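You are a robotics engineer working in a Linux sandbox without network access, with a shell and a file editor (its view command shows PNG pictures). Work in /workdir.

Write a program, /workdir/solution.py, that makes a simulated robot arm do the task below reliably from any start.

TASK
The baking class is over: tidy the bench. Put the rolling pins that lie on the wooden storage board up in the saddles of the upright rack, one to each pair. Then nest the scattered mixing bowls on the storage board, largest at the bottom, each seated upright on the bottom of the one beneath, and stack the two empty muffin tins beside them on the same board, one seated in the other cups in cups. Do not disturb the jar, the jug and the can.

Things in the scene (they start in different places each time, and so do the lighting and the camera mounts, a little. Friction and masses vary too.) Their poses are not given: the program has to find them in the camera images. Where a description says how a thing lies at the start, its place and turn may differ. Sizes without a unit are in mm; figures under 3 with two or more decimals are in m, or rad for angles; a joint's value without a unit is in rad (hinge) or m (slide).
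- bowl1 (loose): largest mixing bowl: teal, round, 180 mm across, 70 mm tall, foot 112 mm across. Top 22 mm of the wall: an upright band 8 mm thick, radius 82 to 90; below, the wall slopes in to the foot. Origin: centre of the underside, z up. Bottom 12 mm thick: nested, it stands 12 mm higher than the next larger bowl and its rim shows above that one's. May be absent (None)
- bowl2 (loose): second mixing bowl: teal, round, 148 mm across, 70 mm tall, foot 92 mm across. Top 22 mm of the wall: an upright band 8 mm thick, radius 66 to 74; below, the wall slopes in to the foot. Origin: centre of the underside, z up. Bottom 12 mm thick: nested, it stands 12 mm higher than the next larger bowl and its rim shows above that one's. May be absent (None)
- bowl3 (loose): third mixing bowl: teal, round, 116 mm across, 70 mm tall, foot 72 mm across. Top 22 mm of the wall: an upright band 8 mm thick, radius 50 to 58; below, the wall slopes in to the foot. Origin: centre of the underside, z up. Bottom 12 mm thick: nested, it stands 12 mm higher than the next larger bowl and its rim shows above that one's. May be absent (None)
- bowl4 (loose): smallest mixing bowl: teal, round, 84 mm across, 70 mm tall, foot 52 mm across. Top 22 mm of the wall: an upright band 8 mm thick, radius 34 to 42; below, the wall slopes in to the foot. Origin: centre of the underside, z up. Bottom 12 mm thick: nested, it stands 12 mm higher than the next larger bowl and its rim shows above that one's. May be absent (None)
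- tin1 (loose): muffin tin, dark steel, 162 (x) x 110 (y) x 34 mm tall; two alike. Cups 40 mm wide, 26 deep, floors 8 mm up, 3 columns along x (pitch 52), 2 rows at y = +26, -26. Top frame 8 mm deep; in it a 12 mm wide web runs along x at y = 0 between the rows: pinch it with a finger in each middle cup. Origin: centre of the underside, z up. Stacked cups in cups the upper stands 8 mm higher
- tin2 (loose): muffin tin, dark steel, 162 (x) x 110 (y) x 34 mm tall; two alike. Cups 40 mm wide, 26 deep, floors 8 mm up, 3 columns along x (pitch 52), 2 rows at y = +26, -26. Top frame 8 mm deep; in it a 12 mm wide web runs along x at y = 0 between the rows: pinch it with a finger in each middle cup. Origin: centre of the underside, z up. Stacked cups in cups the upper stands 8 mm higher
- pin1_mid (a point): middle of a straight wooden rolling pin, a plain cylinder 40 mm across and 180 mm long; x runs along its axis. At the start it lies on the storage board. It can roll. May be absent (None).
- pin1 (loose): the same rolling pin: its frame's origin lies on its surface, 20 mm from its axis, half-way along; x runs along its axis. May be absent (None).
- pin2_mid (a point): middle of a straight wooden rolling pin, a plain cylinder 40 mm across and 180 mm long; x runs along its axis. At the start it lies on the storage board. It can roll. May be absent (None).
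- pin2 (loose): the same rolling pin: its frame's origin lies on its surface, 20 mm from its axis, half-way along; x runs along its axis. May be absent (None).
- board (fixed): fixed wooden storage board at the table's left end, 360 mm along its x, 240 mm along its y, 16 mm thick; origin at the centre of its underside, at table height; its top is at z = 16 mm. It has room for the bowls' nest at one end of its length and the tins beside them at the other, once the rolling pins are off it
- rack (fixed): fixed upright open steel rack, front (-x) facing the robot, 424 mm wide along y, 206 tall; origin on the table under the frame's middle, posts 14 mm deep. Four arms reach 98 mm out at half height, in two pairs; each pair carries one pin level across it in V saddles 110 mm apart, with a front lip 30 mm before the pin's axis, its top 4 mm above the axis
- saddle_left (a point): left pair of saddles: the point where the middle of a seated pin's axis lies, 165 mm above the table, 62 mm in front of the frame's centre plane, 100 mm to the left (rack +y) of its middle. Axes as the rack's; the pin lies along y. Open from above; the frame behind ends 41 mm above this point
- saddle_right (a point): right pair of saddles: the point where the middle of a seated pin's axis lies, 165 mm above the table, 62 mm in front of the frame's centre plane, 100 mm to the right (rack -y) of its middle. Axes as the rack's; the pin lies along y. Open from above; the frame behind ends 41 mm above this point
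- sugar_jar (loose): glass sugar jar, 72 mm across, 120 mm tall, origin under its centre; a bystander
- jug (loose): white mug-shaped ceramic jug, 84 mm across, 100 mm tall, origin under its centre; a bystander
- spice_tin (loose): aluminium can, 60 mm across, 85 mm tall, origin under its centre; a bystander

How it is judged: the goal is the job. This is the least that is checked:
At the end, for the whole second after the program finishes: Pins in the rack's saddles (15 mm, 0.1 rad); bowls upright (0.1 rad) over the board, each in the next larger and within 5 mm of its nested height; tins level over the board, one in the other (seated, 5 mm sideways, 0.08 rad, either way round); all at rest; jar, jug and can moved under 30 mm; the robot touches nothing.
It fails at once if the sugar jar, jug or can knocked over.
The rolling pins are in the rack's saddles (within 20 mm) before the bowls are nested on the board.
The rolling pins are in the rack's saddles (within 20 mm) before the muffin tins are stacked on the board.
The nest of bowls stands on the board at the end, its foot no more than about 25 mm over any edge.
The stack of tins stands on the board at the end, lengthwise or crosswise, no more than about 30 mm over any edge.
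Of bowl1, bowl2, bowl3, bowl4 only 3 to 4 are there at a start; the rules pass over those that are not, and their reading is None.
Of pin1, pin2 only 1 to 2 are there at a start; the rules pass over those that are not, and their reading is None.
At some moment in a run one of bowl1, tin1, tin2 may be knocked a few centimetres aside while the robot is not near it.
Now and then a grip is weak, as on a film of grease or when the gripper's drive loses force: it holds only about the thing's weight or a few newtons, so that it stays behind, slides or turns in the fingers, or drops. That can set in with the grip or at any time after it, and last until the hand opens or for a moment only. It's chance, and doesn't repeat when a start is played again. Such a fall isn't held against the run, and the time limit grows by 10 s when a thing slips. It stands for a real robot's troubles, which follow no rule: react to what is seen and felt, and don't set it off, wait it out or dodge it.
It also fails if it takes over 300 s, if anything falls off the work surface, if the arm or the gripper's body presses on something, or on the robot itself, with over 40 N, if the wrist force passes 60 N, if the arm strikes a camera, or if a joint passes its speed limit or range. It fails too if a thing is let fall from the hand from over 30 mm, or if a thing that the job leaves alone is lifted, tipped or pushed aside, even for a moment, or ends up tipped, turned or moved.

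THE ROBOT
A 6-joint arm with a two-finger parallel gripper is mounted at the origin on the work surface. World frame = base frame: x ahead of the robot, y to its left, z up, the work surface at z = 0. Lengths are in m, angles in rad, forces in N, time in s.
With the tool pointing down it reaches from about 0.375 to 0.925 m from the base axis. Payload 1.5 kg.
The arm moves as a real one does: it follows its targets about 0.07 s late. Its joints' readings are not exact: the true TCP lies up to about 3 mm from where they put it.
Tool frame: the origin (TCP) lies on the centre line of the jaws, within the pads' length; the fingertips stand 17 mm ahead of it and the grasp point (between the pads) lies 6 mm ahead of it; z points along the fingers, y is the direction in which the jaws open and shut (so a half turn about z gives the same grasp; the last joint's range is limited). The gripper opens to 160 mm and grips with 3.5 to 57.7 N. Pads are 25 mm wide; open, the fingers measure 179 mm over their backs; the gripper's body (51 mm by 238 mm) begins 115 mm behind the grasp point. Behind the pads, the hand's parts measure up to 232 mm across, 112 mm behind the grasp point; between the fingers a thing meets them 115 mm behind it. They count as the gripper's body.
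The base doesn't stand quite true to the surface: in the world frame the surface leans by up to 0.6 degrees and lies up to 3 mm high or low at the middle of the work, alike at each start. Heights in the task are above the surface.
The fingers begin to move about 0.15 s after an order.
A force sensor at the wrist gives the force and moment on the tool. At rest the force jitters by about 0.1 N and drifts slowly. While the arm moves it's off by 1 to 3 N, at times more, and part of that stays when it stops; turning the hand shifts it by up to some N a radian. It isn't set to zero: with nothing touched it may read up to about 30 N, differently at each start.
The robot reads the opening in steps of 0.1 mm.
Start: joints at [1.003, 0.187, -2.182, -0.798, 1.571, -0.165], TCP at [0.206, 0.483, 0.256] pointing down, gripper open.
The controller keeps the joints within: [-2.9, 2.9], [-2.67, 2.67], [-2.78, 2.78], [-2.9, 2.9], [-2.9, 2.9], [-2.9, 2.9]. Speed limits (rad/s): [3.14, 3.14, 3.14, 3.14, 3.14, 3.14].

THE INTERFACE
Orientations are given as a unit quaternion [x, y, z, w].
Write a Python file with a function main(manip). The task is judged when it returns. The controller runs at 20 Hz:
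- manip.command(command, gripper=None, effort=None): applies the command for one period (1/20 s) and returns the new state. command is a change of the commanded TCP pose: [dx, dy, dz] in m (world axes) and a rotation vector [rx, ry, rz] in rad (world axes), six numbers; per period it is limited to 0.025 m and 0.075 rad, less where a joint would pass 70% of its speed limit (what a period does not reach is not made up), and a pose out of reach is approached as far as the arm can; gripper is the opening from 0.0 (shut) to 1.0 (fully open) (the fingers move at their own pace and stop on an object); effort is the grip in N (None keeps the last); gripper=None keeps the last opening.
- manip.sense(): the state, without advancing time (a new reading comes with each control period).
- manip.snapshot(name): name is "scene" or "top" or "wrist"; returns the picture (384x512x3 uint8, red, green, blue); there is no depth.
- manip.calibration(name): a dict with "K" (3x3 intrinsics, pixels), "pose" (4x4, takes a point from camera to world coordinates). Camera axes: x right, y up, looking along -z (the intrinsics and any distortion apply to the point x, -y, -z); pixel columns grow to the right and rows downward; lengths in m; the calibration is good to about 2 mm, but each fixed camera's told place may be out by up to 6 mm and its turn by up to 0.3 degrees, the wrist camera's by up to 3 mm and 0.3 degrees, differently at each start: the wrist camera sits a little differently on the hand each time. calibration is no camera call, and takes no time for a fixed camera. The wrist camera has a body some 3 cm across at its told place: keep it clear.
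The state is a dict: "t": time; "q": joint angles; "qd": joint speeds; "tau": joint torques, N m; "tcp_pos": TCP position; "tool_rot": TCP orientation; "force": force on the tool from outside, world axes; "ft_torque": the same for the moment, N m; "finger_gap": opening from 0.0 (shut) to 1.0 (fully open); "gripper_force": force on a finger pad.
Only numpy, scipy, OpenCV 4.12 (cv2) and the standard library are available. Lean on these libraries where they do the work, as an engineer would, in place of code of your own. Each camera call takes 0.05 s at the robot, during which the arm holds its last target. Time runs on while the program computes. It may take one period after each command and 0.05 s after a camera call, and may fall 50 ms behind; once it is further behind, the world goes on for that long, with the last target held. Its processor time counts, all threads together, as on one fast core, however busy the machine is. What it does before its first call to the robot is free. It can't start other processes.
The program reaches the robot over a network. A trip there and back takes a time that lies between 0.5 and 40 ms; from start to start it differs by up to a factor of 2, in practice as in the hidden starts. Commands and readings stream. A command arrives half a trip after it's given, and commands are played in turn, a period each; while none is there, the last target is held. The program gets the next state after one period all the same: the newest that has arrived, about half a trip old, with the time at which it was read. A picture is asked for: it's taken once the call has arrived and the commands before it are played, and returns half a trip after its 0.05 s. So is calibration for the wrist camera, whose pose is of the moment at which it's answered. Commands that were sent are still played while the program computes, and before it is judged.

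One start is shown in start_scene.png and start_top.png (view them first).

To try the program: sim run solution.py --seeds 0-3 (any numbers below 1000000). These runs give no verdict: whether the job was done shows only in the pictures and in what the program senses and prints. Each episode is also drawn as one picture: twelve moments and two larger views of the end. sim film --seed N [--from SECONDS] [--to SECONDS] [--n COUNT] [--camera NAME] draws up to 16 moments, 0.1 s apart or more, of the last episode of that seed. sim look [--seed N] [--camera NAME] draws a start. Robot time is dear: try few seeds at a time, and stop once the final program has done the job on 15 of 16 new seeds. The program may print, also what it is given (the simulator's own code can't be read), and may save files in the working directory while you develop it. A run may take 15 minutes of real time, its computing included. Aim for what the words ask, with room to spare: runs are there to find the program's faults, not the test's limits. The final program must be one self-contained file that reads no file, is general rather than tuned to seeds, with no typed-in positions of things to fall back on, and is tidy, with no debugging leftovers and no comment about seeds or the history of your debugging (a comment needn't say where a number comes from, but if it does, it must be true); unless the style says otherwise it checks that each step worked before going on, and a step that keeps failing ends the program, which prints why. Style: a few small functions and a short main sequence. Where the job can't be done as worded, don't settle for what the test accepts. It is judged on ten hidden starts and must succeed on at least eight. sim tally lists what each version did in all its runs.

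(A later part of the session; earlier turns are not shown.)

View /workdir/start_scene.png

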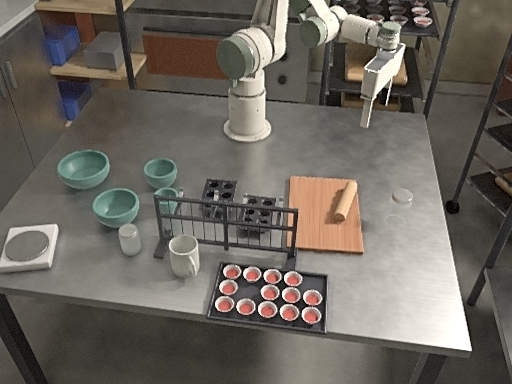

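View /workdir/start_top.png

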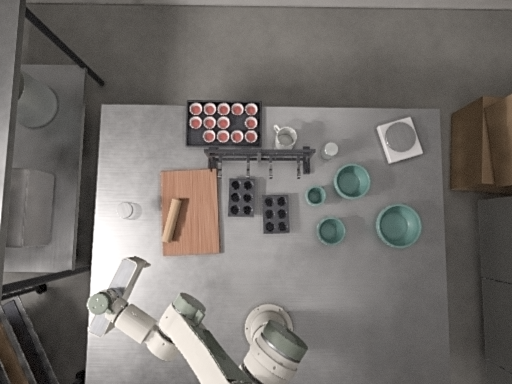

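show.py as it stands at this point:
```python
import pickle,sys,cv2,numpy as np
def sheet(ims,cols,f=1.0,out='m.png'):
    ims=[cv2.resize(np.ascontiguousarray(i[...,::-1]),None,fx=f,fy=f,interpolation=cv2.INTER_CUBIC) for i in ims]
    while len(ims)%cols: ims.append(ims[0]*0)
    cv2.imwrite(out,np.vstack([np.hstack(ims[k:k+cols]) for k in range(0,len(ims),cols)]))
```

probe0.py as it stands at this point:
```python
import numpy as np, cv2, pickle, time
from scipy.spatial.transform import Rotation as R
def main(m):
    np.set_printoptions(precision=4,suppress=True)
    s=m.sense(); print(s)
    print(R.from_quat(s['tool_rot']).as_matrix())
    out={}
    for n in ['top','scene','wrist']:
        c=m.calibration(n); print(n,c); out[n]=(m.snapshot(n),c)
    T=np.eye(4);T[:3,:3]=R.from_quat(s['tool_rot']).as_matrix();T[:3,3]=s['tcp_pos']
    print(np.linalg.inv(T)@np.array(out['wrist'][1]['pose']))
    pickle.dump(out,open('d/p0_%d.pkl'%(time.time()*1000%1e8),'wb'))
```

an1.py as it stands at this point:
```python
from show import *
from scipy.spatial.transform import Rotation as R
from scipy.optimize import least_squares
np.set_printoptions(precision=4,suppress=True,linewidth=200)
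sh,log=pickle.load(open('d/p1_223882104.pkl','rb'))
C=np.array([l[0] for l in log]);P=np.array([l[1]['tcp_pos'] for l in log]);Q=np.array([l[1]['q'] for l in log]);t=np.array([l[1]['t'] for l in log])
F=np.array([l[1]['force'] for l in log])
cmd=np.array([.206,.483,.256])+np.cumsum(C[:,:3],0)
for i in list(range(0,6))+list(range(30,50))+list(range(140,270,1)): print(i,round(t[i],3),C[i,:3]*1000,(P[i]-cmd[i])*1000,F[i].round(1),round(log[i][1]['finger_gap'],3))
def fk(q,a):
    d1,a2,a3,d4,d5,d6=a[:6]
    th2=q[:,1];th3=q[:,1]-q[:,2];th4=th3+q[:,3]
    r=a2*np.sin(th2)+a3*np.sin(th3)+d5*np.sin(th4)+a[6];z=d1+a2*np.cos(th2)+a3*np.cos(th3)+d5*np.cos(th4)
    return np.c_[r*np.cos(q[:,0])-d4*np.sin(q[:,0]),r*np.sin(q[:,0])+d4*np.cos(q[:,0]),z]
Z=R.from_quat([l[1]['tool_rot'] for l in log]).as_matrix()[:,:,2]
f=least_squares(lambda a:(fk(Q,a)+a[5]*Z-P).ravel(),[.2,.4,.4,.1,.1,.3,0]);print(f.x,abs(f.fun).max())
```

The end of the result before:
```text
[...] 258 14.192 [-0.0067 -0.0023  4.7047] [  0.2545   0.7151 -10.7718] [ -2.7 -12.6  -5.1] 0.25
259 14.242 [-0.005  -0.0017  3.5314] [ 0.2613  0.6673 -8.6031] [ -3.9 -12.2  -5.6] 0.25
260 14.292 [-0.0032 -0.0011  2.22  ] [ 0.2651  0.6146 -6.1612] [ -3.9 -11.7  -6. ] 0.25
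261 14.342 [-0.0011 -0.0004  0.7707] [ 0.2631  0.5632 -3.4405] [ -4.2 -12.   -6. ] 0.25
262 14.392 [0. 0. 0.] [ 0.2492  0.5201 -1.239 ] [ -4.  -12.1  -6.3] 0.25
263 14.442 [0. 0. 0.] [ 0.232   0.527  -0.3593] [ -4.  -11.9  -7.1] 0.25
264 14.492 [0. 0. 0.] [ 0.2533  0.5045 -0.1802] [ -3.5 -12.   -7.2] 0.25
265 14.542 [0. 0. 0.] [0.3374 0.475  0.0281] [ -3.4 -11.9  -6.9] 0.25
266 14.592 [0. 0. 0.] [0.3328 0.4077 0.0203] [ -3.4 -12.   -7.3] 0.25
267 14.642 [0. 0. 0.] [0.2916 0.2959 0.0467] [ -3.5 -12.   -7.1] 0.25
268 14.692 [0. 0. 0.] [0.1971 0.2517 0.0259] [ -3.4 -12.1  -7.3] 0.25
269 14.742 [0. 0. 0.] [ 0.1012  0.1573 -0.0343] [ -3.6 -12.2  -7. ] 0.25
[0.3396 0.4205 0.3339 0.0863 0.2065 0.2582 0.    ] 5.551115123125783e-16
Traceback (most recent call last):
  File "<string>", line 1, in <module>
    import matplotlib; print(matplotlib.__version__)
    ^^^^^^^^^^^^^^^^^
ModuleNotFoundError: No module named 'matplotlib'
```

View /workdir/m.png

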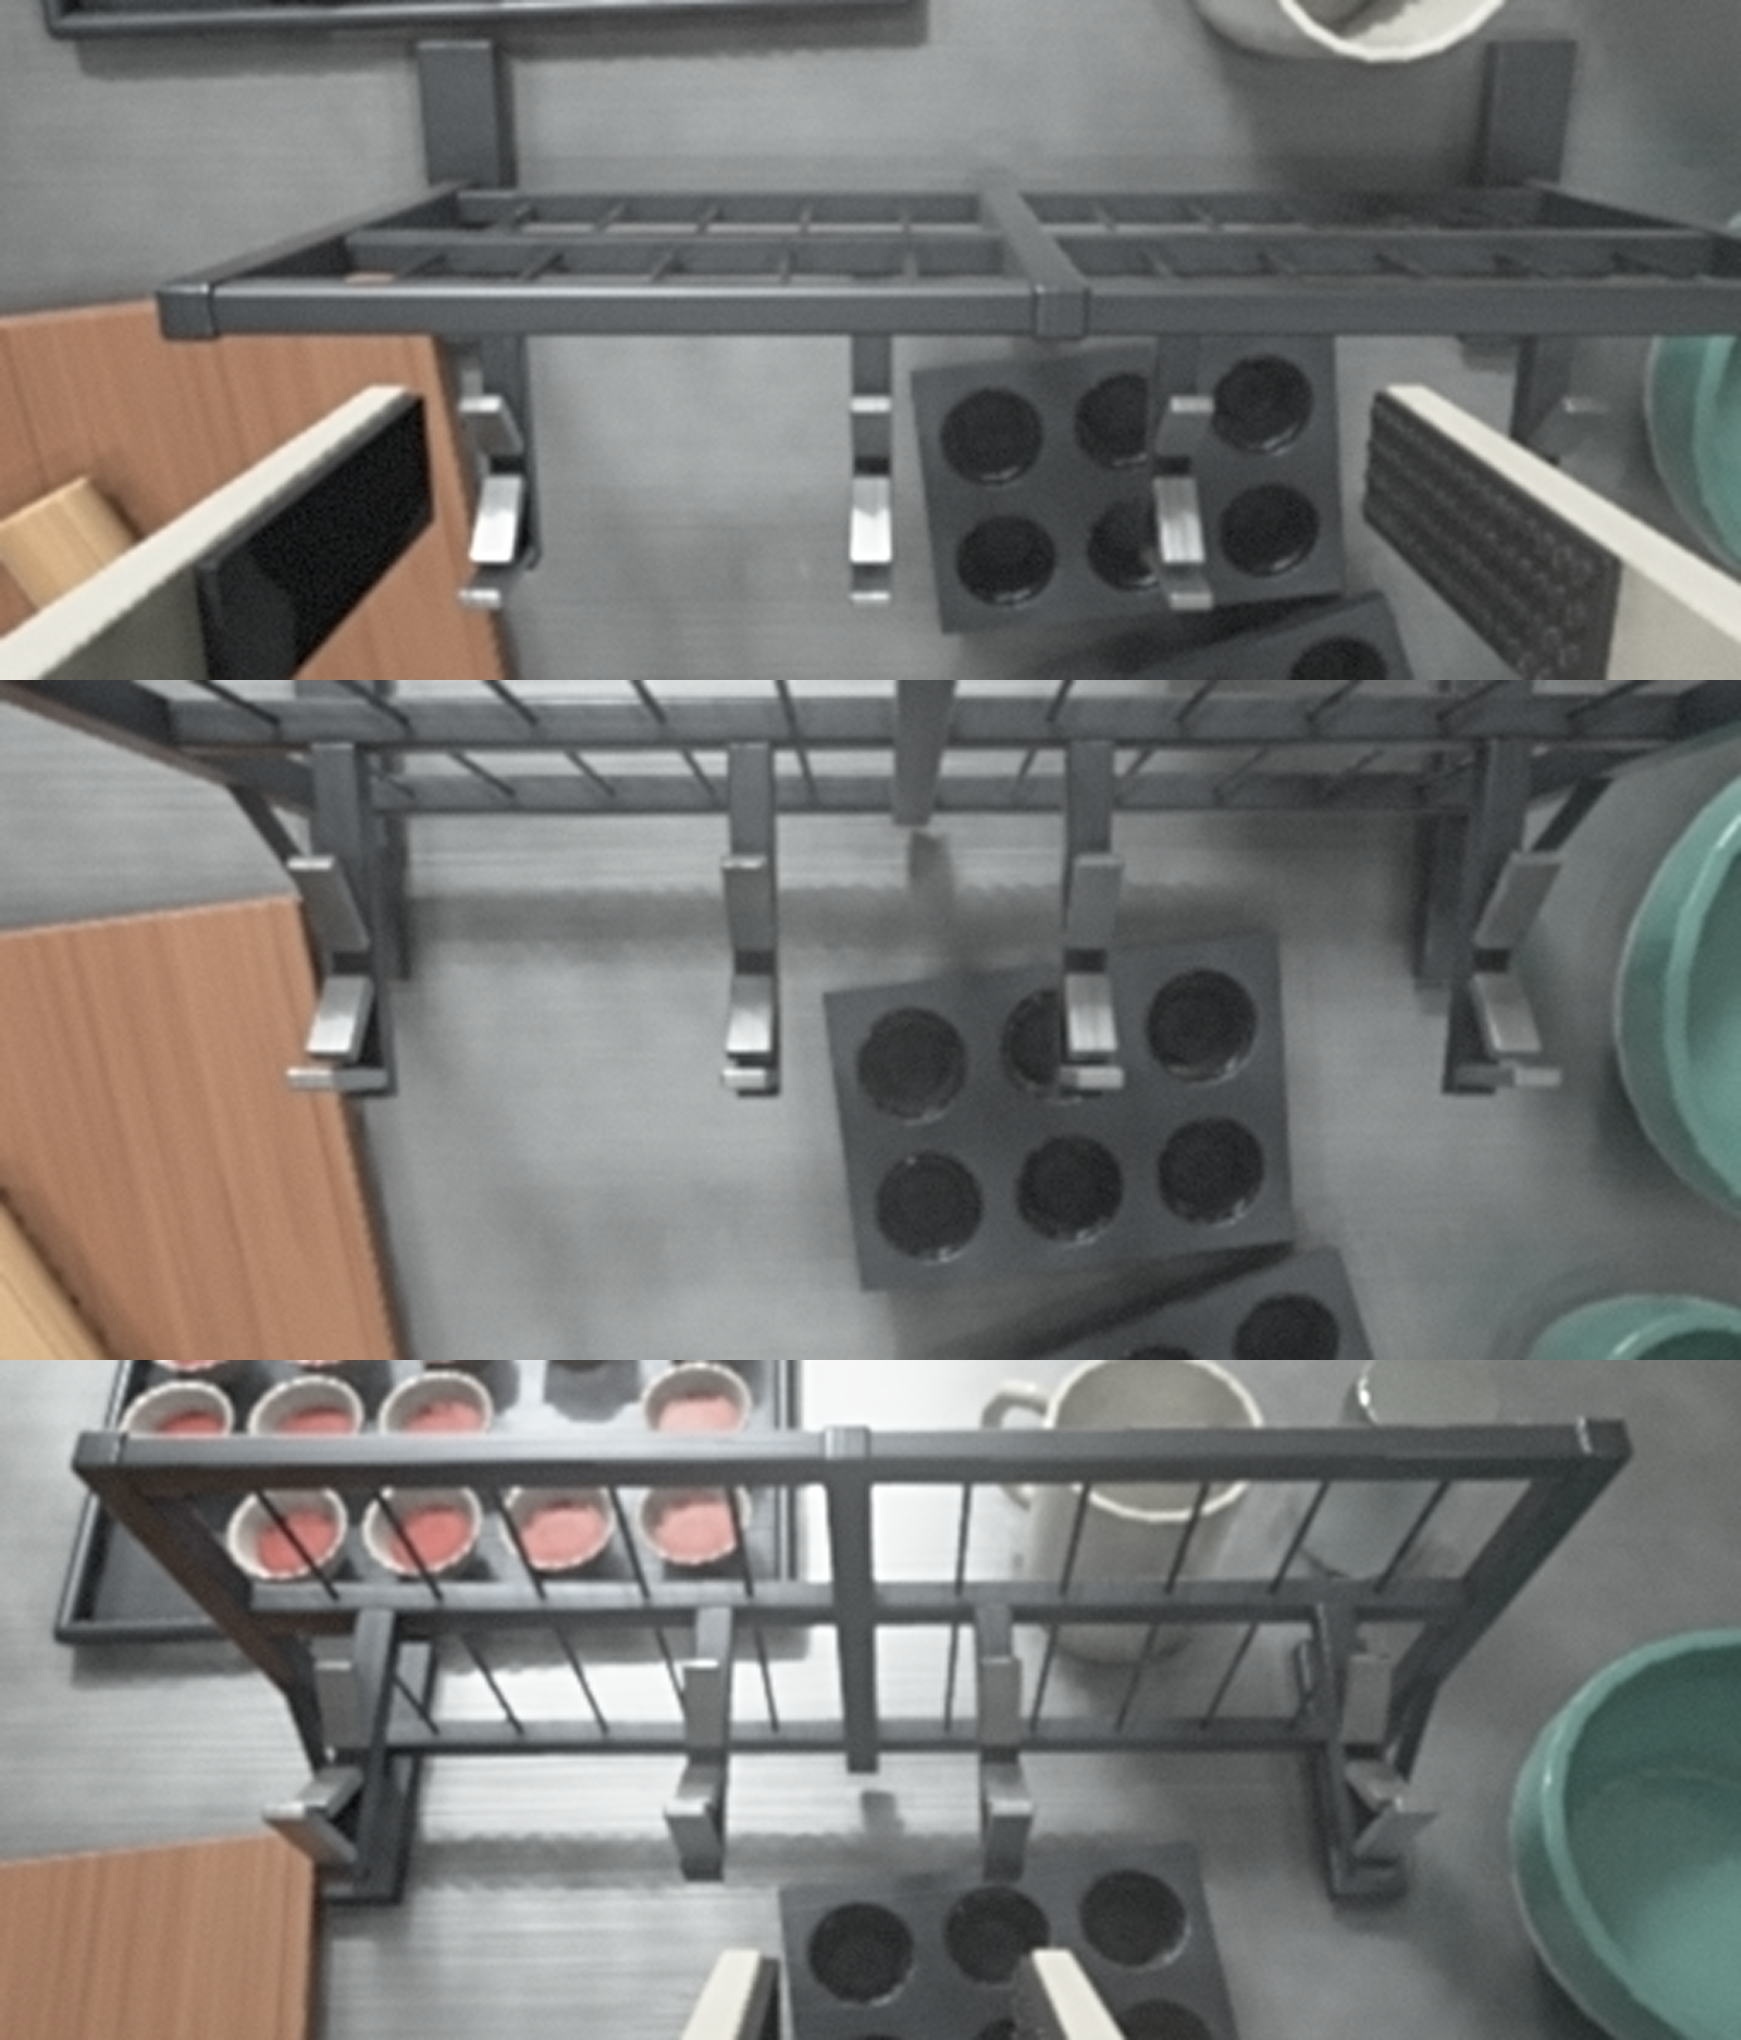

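```bash
cd /workdir; cat > an2.py <<'E'
from show import *
np.set_printoptions(precision=4,suppress=True,linewidth=200)
sh,log=pickle.load(open('d/p1_223882104.pkl','rb'))
def ray(k,u,v):
    c=sh[k][2];K=c['K'];P=c['pose'];d=P[:3,:3]@np.array([(u-K[0,2])/K[0,0],-(v-K[1,2])/K[1,1],-1]);return P[:3,3],d/np.linalg.norm(d)
def z(k,X,Y):
    off={4:(0,100),5:(680,0),10:(1360,40)}[k]
    return ray(k,(X+.5)/3.4-.5,(Y-off[0]+.5)/3.4-.5+off[1])
def tri(n,*rs):
    A=sum(np.eye(3)-np.outer(d,d) for o,d in rs);b=sum((np.eye(3)-np.outer(d,d))@o for o,d in rs);p=np.linalg.solve(A,b)
    print(n,p,[round(np.linalg.norm(np.cross(p-o,d))*1000,1) for o,d in rs])
def pl(n,r,h): print(n,r[0]+r[1]*(h-r[0][2])/r[1][2])
tri('top mid',z(4,1062,310),z(10,848,1440))
tri('top left',z(4,187,310),z(10,100,1447))
tri('lip1',z(4,481,598),z(5,312,1078),z(10,282,1812))
tri('lip2',z(4,869,598),z(5,744,1078),z(10,686,1808))
tri('lip3',z(4,1191,600),z(5,1102,1078),z(10,1011,1806))
tri('lip4',z(5,1538,1076),z(10,1415,1810))
tri('Vback2',z(4,870,404),z(5,745,861),z(10,702,1663))
tri('arm2 end bottom',z(5,758,1096),z(10,702,1877))
tri('arm2 root',z(5,750,742),z(10,714,1607))
tri('post bottom',z(5,910,824),z(10,862,1772))
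pl('foot back L',z(4,455,42),.012);pl('foot back R',z(4,1532,42),.012);pl('foot back L l',z(4,418,42),.012);pl('foot back L r',z(4,493,42),.012)
pl('foot front',z(10,360,1895),.012);pl('foot front',z(10,1365,1890),.012)
tri('tin corner',z(4,912,368),z(5,824,992),z(10,779,1888))
tri('tin corner',z(4,943,632),z(5,863,1287))
tri('board corner',z(5,297,899),z(10,308,1832))
E
python3 an2.py;python3 -c "
from show import *
sh,log=pickle.load(open('d/p1_223882104.pkl','rb'))
sheet([sh[9][1][:300,180:500],sh[12][1][:300,190:510],sh[13][1][170:320,120:280].repeat(2,0).repeat(2,1),sh[11][1][84:,100:420]],2,3)"
```

View /workdir/m.png

```text
top mid [0.7061 0.0423 0.2051] [np.float64(0.2), np.float64(0.2)]
top left [0.7055 0.2478 0.2028] [np.float64(0.2), np.float64(0.2)]
lip1 [0.6132 0.198  0.1653] [np.float64(0.7), np.float64(0.8), np.float64(0.4)]
lip2 [0.6137 0.0876 0.1662] [np.float64(0.1), np.float64(0.7), np.float64(0.6)]
lip3 [ 0.6138 -0.0025  0.1676] [np.float64(0.4), np.float64(0.1), np.float64(0.5)]
lip4 [ 0.6142 -0.1146  0.1642] [np.float64(0.5), np.float64(0.5)]
Vback2 [0.6672 0.0875 0.154 ] [np.float64(0.3), np.float64(0.7), np.float64(0.5)]
arm2 end bottom [0.6078 0.0879 0.1286] [np.float64(0.5), np.float64(0.5)]
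arm2 root [0.7003 0.0879 0.1333] [np.float64(0.2), np.float64(0.2)]
post bottom [0.7006 0.0414 0.0107] [np.float64(0.8), np.float64(0.8)]
foot back L [0.7649 0.2448 0.012 ]
foot back R [ 0.7652 -0.1622  0.012 ]
foot back L l [0.7649 0.2588 0.012 ]
foot back L r [0.7649 0.2304 0.012 ]
foot front [0.6451 0.2421 0.012 ]
foot front [ 0.6474 -0.1623  0.012 ]
tin corner [0.6415 0.0724 0.0289] [np.float64(0.9), np.float64(1.1), np.float64(0.3)]
tin corner [0.534  0.059  0.0362] [np.float64(0.4), np.float64(0.4)]
board corner [0.6749 0.2699 0.0068] [np.float64(0.4), np.float64(0.4)]
```

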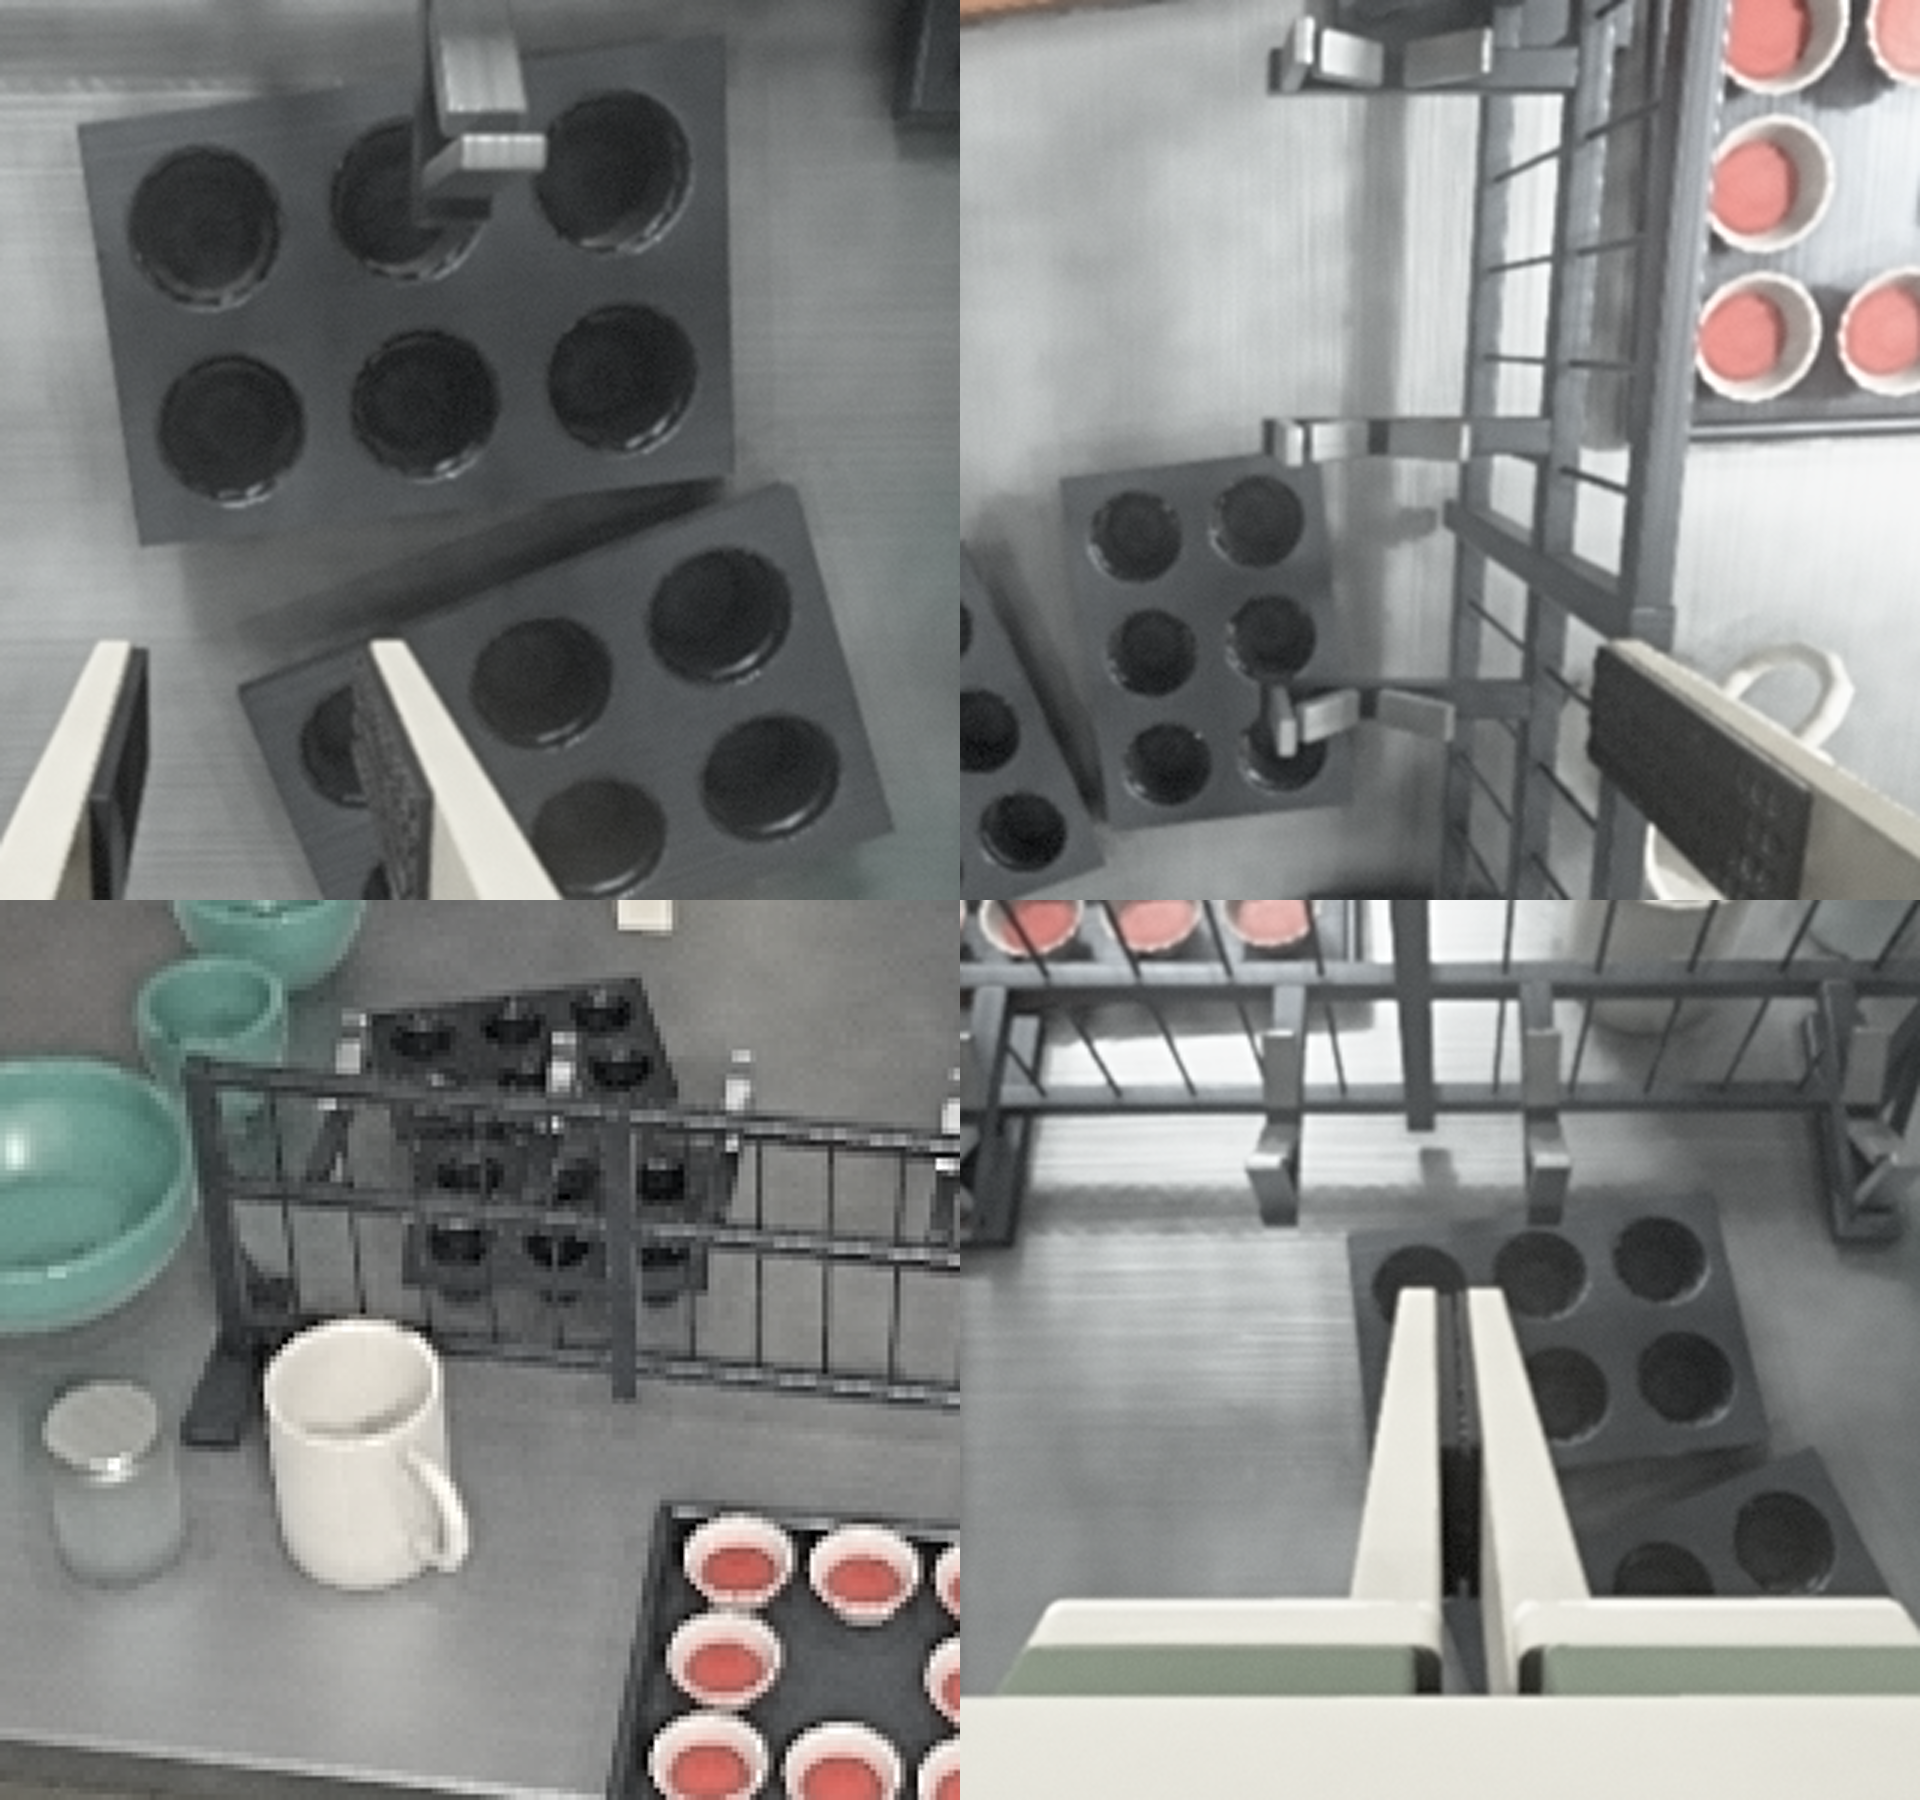

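```bash
cd /workdir; cat > an3.py <<'E'
from show import *
np.set_printoptions(precision=3,suppress=True,linewidth=200)
sh,log=pickle.load(open('d/p1_223882104.pkl','rb'))
for k in (3,6,7,12):
  g=cv2.GaussianBlur(sh[k][1].astype(np.float32).mean(2),(15,1),0)
  out=[]
  for u in range(10,512,35):
    d=np.abs(np.diff(g[340:360,u]));i=d.argmax();i=min(max(i,1),17);out.append(340.5+i+.5*(d[i-1]-d[i+1])/(d[i-1]-2*d[i]+d[i+1]))
  print(np.array(out))
print(sh[3][1][343:356,256]); print(sh[3][1][200,160:180])
E
python3 an3.py
cat > probe0.py <<'E'
import pickle, time
def main(m):
    out={n:(m.snapshot(n),m.calibration(n)) for n in ['top','scene','wrist']}
    out['s']=m.sense()
    f='d/s_%d.pkl'%(time.time()*1e6%1e12)
    pickle.dump(out,open(f,'wb')); print(f)
E
sim run probe0.py --seeds 0-29 | grep -E "^seed|d/s_" > s.txt; head -5 s.txt; python3 - <<'E'
import re,os
L=open('/workdir/s.txt').read().split('\n');seed=None
for l in L:
    m=re.match(r'seed (\d+): ran',l)
    if m: seed=m[1]
    elif 'd/s_' in l: os.rename('/workdir/'+l.strip(),f'/workdir/d/start{seed}.pkl')
E
ls d
```

```text
[349.52  349.632 349.466 349.327 349.288 349.279 349.332 349.228 349.226 349.195 349.017 348.945 348.965 348.673 348.663]
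[349.556 349.7   349.502 349.37  349.364 349.335 349.319 349.254 349.172 349.169 349.048 349.094 348.973 348.705 348.887]
[349.608 349.676 349.451 349.426 349.392 349.395 349.403 349.219 349.242 349.286 349.127 349.115 348.959 348.699 348.817]
[351.298 351.155 351.493 351.384 350.767 350.298 350.639 350.025 350.303 350.114 349.804 349.753 349.934 342.319 349.534]
[[120 122 122]
 [118 120 120]
 [117 120 119]
 [115 117 116]
 [116 118 116]
 [123 124 120]
 [168 168 163]
 [225 225 218]
 [238 237 229]
 [237 236 227]
 [236 234 226]
 [234 233 224]
 [234 233 224]]
[[150 153 153]
 [149 152 151]
 [148 151 151]
 [148 151 151]
 [146 149 148]
 [144 147 146]
 [146 148 148]
 [143 146 146]
 [141 143 143]
 [141 143 143]
 [139 141 141]
 [139 140 140]
 [134 133 131]
 [132 127 123]
 [133 121 114]
 [134 115 104]
 [140 112  97]
 [145 112  94]
 [152 115  94]
 [153 113  91]]
seed 0: ran (1.56 s)
    d/s_224090257803.pkl
seed 1: ran (1.61 s)
    d/s_224087546697.pkl
seed 2: ran (1.59 s)
p0_23672168.pkl
p1_223882104.pkl
start0.pkl
start1.pkl
start10.pkl
start11.pkl
start12.pkl
start13.pkl
start14.pkl
start15.pkl
start16.pkl
start17.pkl
start18.pkl
start19.pkl
start2.pkl
start20.pkl
start21.pkl
start22.pkl
start23.pkl
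start24.pkl
start25.pkl
start26.pkl
start27.pkl
start28.pkl
start29.pkl
start3.pkl
start4.pkl
start5.pkl
start6.pkl
start7.pkl
start8.pkl
start9.pkl
```

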